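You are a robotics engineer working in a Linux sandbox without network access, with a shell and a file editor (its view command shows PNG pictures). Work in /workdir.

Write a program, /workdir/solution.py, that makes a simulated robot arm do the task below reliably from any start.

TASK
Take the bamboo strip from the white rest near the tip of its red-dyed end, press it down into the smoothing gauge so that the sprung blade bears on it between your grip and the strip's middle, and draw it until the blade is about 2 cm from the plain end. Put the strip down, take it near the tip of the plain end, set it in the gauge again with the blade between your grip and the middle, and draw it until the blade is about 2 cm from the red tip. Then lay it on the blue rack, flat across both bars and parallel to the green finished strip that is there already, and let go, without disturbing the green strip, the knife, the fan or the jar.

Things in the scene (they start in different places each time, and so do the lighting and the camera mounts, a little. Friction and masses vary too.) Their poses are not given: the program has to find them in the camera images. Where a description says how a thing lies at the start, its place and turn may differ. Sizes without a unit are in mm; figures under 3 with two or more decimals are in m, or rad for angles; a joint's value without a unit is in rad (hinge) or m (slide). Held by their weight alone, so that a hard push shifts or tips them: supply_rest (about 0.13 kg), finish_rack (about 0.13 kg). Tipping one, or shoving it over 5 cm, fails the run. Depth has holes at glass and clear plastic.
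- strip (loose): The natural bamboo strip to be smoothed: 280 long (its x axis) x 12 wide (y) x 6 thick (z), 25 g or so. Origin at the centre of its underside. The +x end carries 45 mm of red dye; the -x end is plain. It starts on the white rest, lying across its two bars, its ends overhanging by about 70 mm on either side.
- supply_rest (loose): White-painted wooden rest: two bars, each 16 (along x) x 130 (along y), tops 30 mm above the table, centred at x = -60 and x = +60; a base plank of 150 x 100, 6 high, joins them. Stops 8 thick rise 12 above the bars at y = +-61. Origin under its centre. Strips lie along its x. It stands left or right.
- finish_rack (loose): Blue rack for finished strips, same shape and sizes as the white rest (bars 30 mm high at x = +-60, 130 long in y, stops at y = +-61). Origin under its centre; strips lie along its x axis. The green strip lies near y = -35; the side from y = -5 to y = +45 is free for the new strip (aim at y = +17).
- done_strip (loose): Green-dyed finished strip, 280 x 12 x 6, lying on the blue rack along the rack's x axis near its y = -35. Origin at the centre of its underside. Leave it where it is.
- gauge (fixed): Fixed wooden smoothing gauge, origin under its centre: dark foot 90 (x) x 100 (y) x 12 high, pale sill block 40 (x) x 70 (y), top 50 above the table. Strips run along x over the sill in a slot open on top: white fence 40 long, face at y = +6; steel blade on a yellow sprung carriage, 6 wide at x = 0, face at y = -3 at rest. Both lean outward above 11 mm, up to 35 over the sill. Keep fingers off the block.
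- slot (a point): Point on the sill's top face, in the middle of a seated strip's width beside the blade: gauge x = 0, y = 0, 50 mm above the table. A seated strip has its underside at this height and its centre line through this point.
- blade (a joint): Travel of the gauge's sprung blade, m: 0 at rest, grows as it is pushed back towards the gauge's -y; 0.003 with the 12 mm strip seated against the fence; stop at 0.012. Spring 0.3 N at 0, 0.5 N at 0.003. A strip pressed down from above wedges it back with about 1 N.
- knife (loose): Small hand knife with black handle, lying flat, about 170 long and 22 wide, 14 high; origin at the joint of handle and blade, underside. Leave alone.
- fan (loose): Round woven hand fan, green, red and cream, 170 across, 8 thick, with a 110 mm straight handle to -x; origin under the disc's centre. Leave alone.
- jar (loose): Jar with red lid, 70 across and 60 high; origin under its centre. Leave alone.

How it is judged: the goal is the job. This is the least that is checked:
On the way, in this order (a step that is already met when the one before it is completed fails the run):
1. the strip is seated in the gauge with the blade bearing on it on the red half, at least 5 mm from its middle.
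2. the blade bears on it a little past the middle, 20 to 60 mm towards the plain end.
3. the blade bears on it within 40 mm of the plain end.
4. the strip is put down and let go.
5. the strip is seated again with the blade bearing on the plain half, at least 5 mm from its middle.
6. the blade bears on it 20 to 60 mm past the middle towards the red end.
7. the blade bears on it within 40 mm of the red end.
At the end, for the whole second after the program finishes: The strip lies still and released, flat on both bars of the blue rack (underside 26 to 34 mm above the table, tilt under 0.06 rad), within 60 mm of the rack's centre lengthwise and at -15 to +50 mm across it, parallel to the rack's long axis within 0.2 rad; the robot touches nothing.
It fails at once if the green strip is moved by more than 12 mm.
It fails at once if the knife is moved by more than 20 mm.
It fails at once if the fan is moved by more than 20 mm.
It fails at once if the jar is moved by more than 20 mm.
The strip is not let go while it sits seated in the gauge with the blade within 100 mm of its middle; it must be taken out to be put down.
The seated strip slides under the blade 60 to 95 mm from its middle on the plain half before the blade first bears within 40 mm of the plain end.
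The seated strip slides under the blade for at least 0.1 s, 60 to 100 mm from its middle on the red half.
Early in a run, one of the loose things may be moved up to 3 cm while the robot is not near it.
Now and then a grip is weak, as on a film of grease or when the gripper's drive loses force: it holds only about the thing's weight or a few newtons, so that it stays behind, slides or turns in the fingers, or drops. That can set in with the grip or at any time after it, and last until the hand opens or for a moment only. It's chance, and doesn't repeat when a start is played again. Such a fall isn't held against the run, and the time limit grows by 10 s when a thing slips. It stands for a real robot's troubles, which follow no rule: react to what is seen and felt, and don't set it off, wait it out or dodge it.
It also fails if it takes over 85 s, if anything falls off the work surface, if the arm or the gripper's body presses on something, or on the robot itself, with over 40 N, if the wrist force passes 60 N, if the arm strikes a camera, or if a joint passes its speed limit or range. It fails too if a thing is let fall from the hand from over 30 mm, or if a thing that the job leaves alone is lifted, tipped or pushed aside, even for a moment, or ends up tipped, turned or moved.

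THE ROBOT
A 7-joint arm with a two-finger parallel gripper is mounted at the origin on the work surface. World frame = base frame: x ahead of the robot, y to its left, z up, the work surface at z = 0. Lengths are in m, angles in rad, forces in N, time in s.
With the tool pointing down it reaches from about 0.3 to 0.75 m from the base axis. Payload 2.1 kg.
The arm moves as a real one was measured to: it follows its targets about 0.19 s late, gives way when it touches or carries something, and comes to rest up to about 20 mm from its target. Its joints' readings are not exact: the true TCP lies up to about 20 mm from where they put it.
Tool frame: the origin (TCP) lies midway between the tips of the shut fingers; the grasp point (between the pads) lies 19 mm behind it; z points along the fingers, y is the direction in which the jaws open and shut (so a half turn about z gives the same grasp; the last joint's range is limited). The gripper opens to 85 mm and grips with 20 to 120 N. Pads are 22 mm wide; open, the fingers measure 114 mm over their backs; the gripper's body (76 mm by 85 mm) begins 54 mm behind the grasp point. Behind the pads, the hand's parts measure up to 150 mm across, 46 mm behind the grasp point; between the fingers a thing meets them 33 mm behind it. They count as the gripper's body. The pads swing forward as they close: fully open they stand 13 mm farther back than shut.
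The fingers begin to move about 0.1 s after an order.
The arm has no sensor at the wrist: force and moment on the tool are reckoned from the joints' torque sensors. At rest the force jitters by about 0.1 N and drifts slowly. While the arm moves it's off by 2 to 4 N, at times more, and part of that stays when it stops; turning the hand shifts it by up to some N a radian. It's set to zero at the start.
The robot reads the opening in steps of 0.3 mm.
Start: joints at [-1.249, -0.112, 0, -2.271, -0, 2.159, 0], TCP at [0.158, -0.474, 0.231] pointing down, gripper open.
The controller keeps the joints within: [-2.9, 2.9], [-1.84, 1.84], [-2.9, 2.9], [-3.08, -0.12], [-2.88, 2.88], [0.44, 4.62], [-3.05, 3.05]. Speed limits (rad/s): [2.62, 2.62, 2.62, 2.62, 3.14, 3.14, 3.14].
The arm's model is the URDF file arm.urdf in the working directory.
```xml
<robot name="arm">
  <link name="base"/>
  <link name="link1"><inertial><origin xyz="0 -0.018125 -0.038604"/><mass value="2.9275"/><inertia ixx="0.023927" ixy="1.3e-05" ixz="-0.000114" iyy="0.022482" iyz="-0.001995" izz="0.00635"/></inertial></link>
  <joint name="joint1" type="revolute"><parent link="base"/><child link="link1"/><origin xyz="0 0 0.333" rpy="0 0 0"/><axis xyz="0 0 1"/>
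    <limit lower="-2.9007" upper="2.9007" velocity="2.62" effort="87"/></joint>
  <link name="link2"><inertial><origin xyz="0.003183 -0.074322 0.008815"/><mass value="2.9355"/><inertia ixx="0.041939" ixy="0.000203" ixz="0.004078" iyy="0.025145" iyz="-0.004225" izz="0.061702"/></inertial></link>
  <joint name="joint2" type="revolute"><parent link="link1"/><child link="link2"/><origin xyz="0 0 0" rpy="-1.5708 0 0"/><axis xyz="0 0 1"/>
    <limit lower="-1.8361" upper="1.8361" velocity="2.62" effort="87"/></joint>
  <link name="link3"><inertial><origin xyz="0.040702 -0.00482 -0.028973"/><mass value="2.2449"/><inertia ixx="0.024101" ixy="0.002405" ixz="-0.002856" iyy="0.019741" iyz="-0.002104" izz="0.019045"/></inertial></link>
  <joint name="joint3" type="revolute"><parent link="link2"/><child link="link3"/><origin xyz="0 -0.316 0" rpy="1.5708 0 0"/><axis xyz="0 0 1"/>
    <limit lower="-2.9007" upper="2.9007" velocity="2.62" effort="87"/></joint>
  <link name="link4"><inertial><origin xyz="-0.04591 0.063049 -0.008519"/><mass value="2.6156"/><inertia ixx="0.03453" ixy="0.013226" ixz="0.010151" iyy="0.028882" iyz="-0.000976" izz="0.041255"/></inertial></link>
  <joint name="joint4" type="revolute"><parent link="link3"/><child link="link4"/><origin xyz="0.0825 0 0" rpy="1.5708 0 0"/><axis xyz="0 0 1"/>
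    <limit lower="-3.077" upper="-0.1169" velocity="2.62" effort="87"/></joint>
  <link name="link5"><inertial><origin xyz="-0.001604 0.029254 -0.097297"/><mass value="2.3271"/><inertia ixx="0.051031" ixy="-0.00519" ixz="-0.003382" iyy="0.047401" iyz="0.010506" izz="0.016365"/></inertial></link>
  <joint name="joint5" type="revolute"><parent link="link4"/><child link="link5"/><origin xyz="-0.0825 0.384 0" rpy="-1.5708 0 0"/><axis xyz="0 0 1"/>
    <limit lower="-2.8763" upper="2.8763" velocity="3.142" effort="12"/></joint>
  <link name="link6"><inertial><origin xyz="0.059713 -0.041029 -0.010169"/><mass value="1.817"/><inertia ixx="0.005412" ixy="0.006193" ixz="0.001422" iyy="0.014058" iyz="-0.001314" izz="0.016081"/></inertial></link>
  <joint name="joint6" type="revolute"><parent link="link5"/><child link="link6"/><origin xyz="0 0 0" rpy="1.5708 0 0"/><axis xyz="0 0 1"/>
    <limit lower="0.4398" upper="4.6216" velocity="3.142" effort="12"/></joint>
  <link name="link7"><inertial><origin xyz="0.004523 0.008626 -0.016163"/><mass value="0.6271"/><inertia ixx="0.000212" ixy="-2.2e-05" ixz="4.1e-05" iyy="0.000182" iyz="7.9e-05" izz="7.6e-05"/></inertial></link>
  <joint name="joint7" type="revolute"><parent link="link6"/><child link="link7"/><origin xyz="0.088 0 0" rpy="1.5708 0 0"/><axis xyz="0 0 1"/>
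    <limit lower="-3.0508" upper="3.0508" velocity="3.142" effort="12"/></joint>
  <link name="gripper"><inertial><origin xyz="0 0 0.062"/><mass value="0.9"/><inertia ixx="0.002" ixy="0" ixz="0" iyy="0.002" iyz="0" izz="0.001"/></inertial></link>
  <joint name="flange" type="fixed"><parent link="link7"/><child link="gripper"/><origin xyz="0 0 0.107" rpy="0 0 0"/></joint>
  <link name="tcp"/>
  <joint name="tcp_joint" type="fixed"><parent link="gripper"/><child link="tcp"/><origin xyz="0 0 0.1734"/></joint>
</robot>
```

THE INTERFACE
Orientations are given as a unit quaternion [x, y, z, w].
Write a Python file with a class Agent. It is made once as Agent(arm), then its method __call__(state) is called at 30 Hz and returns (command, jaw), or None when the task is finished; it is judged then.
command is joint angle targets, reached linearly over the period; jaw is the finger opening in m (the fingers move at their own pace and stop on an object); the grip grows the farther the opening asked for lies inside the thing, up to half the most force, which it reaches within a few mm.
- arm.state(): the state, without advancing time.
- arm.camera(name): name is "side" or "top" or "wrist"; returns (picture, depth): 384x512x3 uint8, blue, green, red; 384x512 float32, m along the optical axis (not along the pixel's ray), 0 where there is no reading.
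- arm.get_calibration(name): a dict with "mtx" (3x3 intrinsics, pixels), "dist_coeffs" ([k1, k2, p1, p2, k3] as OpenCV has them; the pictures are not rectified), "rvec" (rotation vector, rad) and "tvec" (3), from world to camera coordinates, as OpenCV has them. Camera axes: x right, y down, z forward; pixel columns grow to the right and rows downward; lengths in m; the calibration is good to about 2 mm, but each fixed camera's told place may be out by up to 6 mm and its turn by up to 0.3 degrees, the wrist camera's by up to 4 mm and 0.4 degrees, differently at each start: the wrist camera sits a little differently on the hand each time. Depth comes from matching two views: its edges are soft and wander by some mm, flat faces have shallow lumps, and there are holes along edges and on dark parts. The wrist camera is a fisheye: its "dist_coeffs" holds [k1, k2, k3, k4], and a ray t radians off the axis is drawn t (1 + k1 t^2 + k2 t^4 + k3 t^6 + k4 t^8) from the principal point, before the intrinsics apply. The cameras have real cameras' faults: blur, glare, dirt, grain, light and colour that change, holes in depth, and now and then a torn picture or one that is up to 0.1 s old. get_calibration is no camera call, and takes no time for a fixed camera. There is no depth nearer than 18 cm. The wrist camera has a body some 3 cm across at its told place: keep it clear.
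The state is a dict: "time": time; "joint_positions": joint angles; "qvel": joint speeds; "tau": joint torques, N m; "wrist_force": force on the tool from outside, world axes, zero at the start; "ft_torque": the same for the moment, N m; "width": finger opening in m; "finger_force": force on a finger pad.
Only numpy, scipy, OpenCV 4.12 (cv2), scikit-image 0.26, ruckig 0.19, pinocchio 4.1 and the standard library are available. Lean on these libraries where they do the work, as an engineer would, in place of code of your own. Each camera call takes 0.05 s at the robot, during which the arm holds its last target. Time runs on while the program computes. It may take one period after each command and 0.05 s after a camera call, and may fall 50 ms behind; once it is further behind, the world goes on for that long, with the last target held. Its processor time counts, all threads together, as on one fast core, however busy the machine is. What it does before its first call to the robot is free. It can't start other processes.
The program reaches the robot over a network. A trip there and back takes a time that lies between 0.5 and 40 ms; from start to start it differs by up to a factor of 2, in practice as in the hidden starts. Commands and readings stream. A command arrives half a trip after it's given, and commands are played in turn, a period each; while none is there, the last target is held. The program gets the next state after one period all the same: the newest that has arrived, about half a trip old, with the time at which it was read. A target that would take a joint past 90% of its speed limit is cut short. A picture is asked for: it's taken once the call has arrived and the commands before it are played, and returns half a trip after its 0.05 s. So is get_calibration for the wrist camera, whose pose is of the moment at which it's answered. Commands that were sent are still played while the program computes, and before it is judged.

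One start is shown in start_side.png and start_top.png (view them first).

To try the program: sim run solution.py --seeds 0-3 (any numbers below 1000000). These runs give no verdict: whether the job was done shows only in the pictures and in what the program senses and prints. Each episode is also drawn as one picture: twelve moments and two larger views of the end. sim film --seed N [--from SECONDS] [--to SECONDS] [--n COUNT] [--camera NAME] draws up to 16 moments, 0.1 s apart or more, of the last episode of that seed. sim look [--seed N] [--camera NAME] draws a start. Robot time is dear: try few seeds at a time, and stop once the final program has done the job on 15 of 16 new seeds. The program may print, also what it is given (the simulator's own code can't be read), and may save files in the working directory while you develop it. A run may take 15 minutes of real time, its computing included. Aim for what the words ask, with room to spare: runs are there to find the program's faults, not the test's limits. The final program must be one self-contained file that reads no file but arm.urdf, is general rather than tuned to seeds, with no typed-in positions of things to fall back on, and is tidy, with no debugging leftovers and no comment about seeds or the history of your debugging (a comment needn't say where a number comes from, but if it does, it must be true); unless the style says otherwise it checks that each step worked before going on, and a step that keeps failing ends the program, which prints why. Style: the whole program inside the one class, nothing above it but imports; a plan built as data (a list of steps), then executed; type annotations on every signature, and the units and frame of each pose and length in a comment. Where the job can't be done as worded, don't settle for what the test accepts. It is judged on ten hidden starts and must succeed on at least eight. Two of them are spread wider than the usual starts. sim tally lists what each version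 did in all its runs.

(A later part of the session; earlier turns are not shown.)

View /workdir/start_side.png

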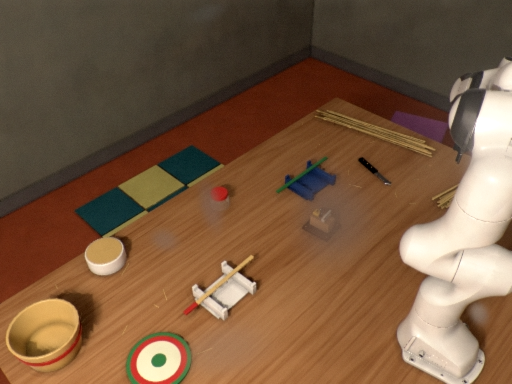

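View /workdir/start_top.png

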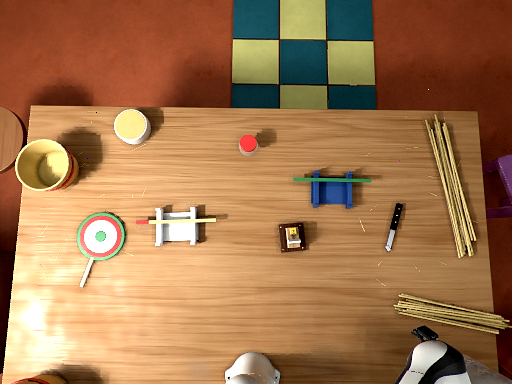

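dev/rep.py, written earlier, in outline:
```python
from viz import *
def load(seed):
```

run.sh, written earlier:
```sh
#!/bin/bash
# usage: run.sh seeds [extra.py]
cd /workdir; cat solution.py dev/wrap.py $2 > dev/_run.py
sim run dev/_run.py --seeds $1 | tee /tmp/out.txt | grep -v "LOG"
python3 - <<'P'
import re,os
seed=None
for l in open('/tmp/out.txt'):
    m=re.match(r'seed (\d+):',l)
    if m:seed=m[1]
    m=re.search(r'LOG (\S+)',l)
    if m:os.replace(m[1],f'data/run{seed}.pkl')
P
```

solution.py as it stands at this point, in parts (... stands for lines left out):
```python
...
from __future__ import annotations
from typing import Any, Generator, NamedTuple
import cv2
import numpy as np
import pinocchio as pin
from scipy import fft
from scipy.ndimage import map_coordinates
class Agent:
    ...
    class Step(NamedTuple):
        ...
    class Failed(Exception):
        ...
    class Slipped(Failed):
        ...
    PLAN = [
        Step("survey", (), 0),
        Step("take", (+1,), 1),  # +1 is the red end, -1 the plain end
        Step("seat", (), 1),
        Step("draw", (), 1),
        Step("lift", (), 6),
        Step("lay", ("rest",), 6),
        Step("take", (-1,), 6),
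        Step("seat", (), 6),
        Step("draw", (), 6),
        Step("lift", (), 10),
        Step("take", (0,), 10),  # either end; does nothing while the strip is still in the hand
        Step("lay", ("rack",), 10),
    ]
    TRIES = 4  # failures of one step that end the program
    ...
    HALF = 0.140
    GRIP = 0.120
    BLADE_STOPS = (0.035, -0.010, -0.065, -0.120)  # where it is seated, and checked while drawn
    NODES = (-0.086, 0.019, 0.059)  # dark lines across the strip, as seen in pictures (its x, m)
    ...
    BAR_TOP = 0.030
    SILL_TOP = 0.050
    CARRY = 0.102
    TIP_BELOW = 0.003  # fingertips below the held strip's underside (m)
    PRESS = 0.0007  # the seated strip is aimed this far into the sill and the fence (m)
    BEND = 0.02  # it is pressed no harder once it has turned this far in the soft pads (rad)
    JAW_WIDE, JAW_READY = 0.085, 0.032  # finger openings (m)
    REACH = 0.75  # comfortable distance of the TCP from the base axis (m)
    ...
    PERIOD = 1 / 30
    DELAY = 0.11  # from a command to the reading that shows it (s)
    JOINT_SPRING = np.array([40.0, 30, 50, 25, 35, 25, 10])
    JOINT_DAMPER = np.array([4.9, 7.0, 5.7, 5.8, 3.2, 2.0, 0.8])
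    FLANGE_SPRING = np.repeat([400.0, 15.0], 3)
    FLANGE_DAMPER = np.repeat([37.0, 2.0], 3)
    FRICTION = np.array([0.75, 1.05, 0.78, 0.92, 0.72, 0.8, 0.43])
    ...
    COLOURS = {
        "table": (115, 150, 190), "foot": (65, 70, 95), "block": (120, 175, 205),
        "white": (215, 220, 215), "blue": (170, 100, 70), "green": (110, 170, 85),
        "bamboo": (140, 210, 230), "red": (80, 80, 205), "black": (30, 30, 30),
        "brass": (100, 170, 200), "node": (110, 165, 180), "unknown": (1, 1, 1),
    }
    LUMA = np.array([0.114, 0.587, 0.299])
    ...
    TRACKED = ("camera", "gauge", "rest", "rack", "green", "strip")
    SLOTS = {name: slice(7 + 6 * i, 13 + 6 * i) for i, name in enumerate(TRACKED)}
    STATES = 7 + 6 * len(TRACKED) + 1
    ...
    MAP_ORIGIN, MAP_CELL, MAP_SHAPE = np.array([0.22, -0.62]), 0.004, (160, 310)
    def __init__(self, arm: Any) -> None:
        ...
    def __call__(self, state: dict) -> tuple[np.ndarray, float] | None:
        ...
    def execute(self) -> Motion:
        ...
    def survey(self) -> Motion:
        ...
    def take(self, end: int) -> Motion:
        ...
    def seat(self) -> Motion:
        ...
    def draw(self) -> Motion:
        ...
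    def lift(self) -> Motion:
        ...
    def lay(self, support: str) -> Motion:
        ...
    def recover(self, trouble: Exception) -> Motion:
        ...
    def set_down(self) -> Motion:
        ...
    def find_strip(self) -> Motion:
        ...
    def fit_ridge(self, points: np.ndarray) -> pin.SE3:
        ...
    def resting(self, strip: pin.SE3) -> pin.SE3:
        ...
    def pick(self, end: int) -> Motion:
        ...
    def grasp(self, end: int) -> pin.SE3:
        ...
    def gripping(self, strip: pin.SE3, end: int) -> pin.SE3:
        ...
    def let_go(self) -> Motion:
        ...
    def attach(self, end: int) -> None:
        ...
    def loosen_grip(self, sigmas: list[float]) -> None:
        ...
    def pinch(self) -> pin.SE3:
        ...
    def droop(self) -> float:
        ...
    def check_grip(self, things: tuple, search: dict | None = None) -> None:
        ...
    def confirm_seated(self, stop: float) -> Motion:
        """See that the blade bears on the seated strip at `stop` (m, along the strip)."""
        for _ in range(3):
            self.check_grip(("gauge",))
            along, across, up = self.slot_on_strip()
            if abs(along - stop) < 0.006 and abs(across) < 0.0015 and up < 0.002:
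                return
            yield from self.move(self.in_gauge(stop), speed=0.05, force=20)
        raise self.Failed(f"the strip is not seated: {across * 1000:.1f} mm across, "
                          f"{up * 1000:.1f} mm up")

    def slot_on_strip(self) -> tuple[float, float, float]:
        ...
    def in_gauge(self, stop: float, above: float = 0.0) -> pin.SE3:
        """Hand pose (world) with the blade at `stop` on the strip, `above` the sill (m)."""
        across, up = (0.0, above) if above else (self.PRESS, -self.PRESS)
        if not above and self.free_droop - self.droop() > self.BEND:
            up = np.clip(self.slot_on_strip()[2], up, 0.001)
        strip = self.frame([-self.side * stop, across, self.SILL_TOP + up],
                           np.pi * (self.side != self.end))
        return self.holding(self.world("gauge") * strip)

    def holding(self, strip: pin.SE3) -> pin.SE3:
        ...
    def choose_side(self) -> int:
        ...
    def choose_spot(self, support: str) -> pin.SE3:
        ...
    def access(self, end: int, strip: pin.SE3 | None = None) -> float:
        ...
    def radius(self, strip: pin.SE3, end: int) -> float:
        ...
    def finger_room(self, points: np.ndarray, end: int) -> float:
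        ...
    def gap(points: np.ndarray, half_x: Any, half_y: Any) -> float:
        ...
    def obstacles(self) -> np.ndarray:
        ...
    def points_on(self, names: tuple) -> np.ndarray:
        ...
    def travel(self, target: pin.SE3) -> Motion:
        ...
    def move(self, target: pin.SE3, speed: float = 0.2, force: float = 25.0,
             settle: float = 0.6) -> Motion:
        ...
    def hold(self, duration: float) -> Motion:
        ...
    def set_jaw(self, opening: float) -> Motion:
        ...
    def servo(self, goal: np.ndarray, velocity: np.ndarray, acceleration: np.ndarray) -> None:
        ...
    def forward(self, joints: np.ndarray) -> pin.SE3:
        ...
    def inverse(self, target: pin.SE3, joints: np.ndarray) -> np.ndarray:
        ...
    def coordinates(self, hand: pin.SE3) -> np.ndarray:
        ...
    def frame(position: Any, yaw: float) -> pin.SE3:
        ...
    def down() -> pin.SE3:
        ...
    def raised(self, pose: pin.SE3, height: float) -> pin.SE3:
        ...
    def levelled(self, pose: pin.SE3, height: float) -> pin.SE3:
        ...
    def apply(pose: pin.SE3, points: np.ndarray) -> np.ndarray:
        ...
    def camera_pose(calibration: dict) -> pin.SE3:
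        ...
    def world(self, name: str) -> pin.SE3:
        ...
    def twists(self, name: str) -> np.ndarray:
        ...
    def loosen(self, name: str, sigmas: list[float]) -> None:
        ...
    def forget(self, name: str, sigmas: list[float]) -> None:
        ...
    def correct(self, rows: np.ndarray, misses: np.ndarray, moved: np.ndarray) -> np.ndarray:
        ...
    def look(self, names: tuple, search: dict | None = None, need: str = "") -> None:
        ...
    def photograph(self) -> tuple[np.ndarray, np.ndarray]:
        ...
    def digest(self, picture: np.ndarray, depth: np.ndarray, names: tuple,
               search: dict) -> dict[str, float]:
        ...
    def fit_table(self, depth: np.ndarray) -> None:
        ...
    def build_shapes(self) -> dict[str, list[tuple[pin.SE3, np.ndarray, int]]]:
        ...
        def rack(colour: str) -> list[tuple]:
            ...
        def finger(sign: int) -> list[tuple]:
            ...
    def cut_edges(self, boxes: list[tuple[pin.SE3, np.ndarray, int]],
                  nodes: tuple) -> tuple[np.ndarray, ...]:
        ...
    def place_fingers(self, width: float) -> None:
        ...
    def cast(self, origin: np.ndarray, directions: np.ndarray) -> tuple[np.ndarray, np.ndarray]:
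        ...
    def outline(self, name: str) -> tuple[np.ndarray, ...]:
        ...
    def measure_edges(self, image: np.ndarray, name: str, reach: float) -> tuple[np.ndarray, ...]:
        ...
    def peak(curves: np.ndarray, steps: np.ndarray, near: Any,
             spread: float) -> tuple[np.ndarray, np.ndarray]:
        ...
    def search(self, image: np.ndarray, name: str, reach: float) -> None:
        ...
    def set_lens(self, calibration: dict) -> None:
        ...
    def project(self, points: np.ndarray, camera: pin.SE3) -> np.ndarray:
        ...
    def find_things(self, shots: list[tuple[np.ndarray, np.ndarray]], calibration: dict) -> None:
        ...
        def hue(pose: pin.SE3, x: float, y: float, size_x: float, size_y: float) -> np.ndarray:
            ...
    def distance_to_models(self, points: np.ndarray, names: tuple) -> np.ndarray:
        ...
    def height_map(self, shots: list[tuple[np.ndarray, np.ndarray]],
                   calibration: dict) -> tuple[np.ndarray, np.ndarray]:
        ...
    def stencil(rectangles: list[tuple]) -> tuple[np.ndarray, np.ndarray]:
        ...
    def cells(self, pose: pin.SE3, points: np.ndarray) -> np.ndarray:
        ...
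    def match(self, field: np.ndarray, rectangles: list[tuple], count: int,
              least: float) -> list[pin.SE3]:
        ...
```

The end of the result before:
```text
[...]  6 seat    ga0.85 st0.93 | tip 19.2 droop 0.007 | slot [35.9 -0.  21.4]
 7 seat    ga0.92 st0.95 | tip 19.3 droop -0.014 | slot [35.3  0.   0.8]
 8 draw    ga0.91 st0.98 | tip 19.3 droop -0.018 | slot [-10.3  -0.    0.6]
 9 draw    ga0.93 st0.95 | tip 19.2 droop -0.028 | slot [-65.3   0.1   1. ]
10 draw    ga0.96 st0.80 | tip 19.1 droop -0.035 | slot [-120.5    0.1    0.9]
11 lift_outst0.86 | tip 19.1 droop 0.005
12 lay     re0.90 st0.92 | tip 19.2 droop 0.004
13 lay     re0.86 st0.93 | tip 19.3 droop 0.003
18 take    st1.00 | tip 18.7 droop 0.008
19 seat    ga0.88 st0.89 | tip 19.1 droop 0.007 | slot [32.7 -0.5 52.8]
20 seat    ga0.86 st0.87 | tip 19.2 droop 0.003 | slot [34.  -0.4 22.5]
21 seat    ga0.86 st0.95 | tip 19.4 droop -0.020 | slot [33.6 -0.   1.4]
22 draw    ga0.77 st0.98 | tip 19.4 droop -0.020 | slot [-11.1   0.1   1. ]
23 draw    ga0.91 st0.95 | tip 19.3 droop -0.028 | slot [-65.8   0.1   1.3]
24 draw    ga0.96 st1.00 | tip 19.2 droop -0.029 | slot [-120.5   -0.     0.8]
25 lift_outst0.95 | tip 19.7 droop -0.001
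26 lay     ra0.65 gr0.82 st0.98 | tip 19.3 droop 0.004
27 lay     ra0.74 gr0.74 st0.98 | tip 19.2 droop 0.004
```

```bash
cd /workdir; python3 - <<'E'
exec(open('dev/ed.py').read())
between('        across, up = (0.0, above) if above','        strip = self.frame([-self.side','''        across, up = 0.0, above
        if not above:
            across, up = self.PRESS, np.clip(self.slot_on_strip()[2], -0.0015, 0.001)
            if self.free_droop - self.droop() < self.BEND:
                up = min(up, 0) - self.PRESS
''')
rep("up < 0.002:","up < 0.0025:")
save()
E
cat > dev/sum.py <<'E'
from rep import *
for seed in sys.argv[1:]:
    R,A=load(seed);seat=[];mn={};fin=''
    for L in R['looks']:
        put(A,L['post'])
        for k,v in L['shares'].items():mn[k]=min(mn.get(k,1),v)
        if A.end and 'gauge' in L['names']:
            a=np.array(A.slot_on_strip())*1e3
            if a[2]<6:seat.append('%.0f/%.1f/%.1f/%.0f'%(*a,A.droop()*1e3))
    s=A.world('rack').inverse()*A.world('strip');g=A.world('rack').inverse()*A.world('green')
    G=[L for L in R['looks'] if 'green' in L['names']];gm=0
    if G:put(A,G[0]['post']);gm=np.linalg.norm((A.world('rack').inverse()*A.world('green')).translation-g.translation)
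    ff=[l['finger_force'] for l in R['log'] if l['jaw']==0 and l['tag'] in('seat','draw','lay')]
    print(seed,'T%.1f'%R['log'][-1]['time'],'final',(P(s)*[1e3,1e3,1e3,1]).round(2),'green',(g.translation[:2]*1e3).round(),'moved %.1f'%(gm*1e3),'minshare',' '.join('%s%.2f'%(k[:2],v) for k,v in mn.items() if k not in('left','right')),'ff %.0f'%min(ff or [0]));print('    ',*seat)
E
dev/run.sh 0,1,2,4,5,6,7,12 ; python3 dev/sum.py 0 1 2 4 5 6 7 12
```

```text
seed 0: ran (75.04 s, 1.95 s of it while the program computed)
  peaks (forces smoothed over 0.04 s; joint_speed as a share of its limit): {'wrist_N': 3.81, 'joint_speed': 0.63}
  printed:
    27.0 s: step 6 (take) failed: the strip is not seen where it should be
    34.4 s: step 6 (take) failed: the fingers closed to 0.0 mm
    59.1 s: step 11 (lay) failed: the strip does not lie where it was put on the rack
    73.5 s: the strip is smoothed and lies on the rack
seed 1: ran (49.48 s, 0.68 s of it while the program computed)
  peaks (forces smoothed over 0.04 s; joint_speed as a share of its limit): {'wrist_N': 10.54, 'joint_speed': 0.63}
  printed:
    18.2 s: step 4 (lift) failed: the strip has slipped: it droops 0.15 rad and its tip is 20 mm past the middle of the pads
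    20.5 s: step 6 (take) failed: the hand met 23 N
    20.5 s: step 6 (take) failed: the hand met 24 N
    21.6 s: step 6 (take) failed: the strip has slipped: it droops 0.18 rad and its tip is 21 mm past the middle of the pads
    47.9 s: the strip is smoothed and lies on the rack
seed 2: ran (62.23 s, 1.2 s of it while the program computed)
  peaks (forces smoothed over 0.04 s; joint_speed as a share of its limit): {'wrist_N': 3.5, 'joint_speed': 0.5}
  printed:
    32.9 s: step 7 (seat) failed: the strip has slipped: it droops 0.17 rad and its tip is 20 mm past the middle of the pads
    60.7 s: the strip is smoothed and lies on the rack
seed 4: ran (48.44 s, 1.06 s of it while the program computed)
  peaks (forces smoothed over 0.04 s; joint_speed as a share of its limit): {'wrist_N': 3.83, 'joint_speed': 0.63}
  printed:
    46.9 s: the strip is smoothed and lies on the rack
seed 5: ran (46.23 s, 0.97 s of it while the program computed)
  peaks (forces smoothed over 0.04 s; joint_speed as a share of its limit): {'wrist_N': 3.62, 'joint_speed': 0.63}
  printed:
    44.6 s: the strip is smoothed and lies on the rack
seed 6: ran (94.96 s, 1.09 s of it while the program computed)
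  peaks (forces smoothed over 0.04 s; joint_speed as a share of its limit): {'wrist_N': 11.5, 'joint_speed': 0.5}
  printed:
    41.0 s: step 8 (draw) failed: the strip has slipped: it droops 0.21 rad and its tip is 3 mm past the middle of the pads
    60.1 s: step 8 (draw) failed: the strip has slipped: it droops 0.21 rad and its tip is 4 mm past the middle of the pads
    71.2 s: step 6 (take) failed: the strip has left the fingers
    93.5 s: the strip is smoothed and lies on the rack
seed 7: ran (47.14 s, 0.68 s of it while the program computed)
  peaks (forces smoothed over 0.04 s; joint_speed as a share of its limit): {'wrist_N': 3.98, 'joint_speed': 0.64}
  printed:
    45.7 s: the strip is smoothed and lies on the rack
seed 12: ran (47.7 s, 0.6 s of it while the program computed)
  peaks (forces smoothed over 0.04 s; joint_speed as a share of its limit): {'wrist_N': 3.83, 'joint_speed': 0.64}
  printed:
    46.3 s: the strip is smoothed and lies on the rack
seed 0 drawn, picture: /workdir/pics/film_27_0.png
seed 1 drawn, picture: /workdir/pics/film_27_1.png
seed 2 drawn, picture: /workdir/pics/film_27_2.png
seed 4 drawn, picture: /workdir/pics/film_27_4.png
seed 5 drawn, picture: /workdir/pics/film_27_5.png
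seed 6 drawn, picture: /workdir/pics/film_27_6.png
seed 7 drawn, picture: /workdir/pics/film_27_7.png
seed 12 drawn, picture: /workdir/pics/film_27_12.png
8 run
0 T73.5 final [ 1.22 16.97 30.29  0.  ] green [  1. -36.] moved 0.4 minshare re0.83 st0.11 ga0.78 ra0.65 gr0.68 ff 59
     34/0.0/0.7/-12 -9/0.2/0.8/-19 -65/-0.1/0.6/-20 -120/0.0/0.0/-20 38/-0.5/0.6/-5 -10/-0.6/0.3/-8 -65/-0.3/-0.0/-11 -121/-0.3/-0.1/-11
1 T47.9 final [-0.16 16.41 30.13 -0.01] green [ -1. -38.] moved 0.4 minshare re0.93 st0.76 ga0.71 ra0.72 gr0.70 ff 59
     35/-0.3/0.7/-15 -9/-0.4/0.7/-19 -65/-0.3/0.7/-21 -120/-0.1/0.6/-21 35/-0.2/1.6/-17 -10/-0.1/0.7/-9 -65/0.5/0.7/-18 -121/0.3/0.1/-17
2 T60.7 final [-0.4  22.91 30.03 -0.  ] green [  4. -36.] moved 0.3 minshare re0.82 st0.71 ga0.79 ra0.64 gr0.73 ff 20
     34/0.1/0.6/-13 -10/-0.0/0.4/-8 -65/0.1/0.3/-14 -120/0.2/0.1/-15 35/0.2/1.2/-16 -10/0.2/0.1/-12 -66/0.3/-0.1/-9 -121/-0.1/-0.3/-10
4 T46.9 final [-0.18 16.53 30.24 -0.  ] green [  5. -38.] moved 0.2 minshare re0.82 st0.75 ga0.82 ra0.66 gr0.77 ff 60
     35/-0.0/0.5/-12 -10/-0.1/0.2/-13 -65/-0.0/0.6/-20 -120/0.0/0.2/-20 35/-0.0/1.0/-14 -10/0.1/0.6/-8 -66/0.1/0.7/-15 -121/0.1/-0.0/-13
5 T44.6 final [-0.87 17.14 30.05 -0.  ] green [ -0. -36.] moved 1.0 minshare re0.83 st0.84 ga0.84 ra0.73 gr0.62 ff 60
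     35/-0.1/0.8/-14 -10/-0.2/0.3/-9 -66/-0.1/0.2/-16 -120/-0.2/0.5/-18 35/0.2/0.8/-12 -10/-0.1/0.6/-19 -65/0.5/0.3/-19 -121/0.2/0.3/-19
6 T93.5 final [-29.84  28.76  30.03   0.  ] green [ -6. -33.] moved 0.2 minshare re0.85 st0.73 ga0.71 ra0.75 gr0.71 ff 59
     35/-0.1/0.6/-14 -10/0.0/0.8/-8 -66/-0.2/0.7/-16 -120/0.0/0.2/-15 34/0.3/1.1/-16 -8/0.1/-0.8/1 -50/0.2/-8.2/35 -70/0.7/-39.0/209 35/0.2/1.4/-18 -9/-0.1/-0.4/-4 -48/0.1/-9.7/38 -73/-0.0/-39.7/211 36/0.1/1.1/-19 -10/0.1/0.3/-10 -66/-0.2/-0.3/-13 -121/0.0/-0.4/-14
7 T45.7 final [-0.4  23.26 30.19  0.  ] green [  2. -35.] moved 0.2 minshare re0.82 st0.78 ga0.77 ra0.72 gr0.86 ff 60
     35/-0.0/0.3/-12 -10/0.0/0.3/-14 -65/0.0/0.5/-21 -120/-0.0/0.4/-22 35/0.1/0.5/-8 -10/-0.1/0.5/-12 -65/0.1/0.9/-20 -120/0.3/0.3/-18
12 T46.3 final [-0.09 16.59 30.12 -0.  ] green [  6. -41.] moved 0.4 minshare re0.81 st0.83 ga0.84 ra0.65 gr0.58 ff 60
     35/-0.1/0.9/-19 -10/-0.2/0.7/-15 -65/-0.0/1.1/-27 -120/-0.1/0.9/-27 35/-0.1/1.5/-15 -9/0.2/1.2/-26 -65/0.4/0.9/-28 -120/0.2/0.6/-25
```

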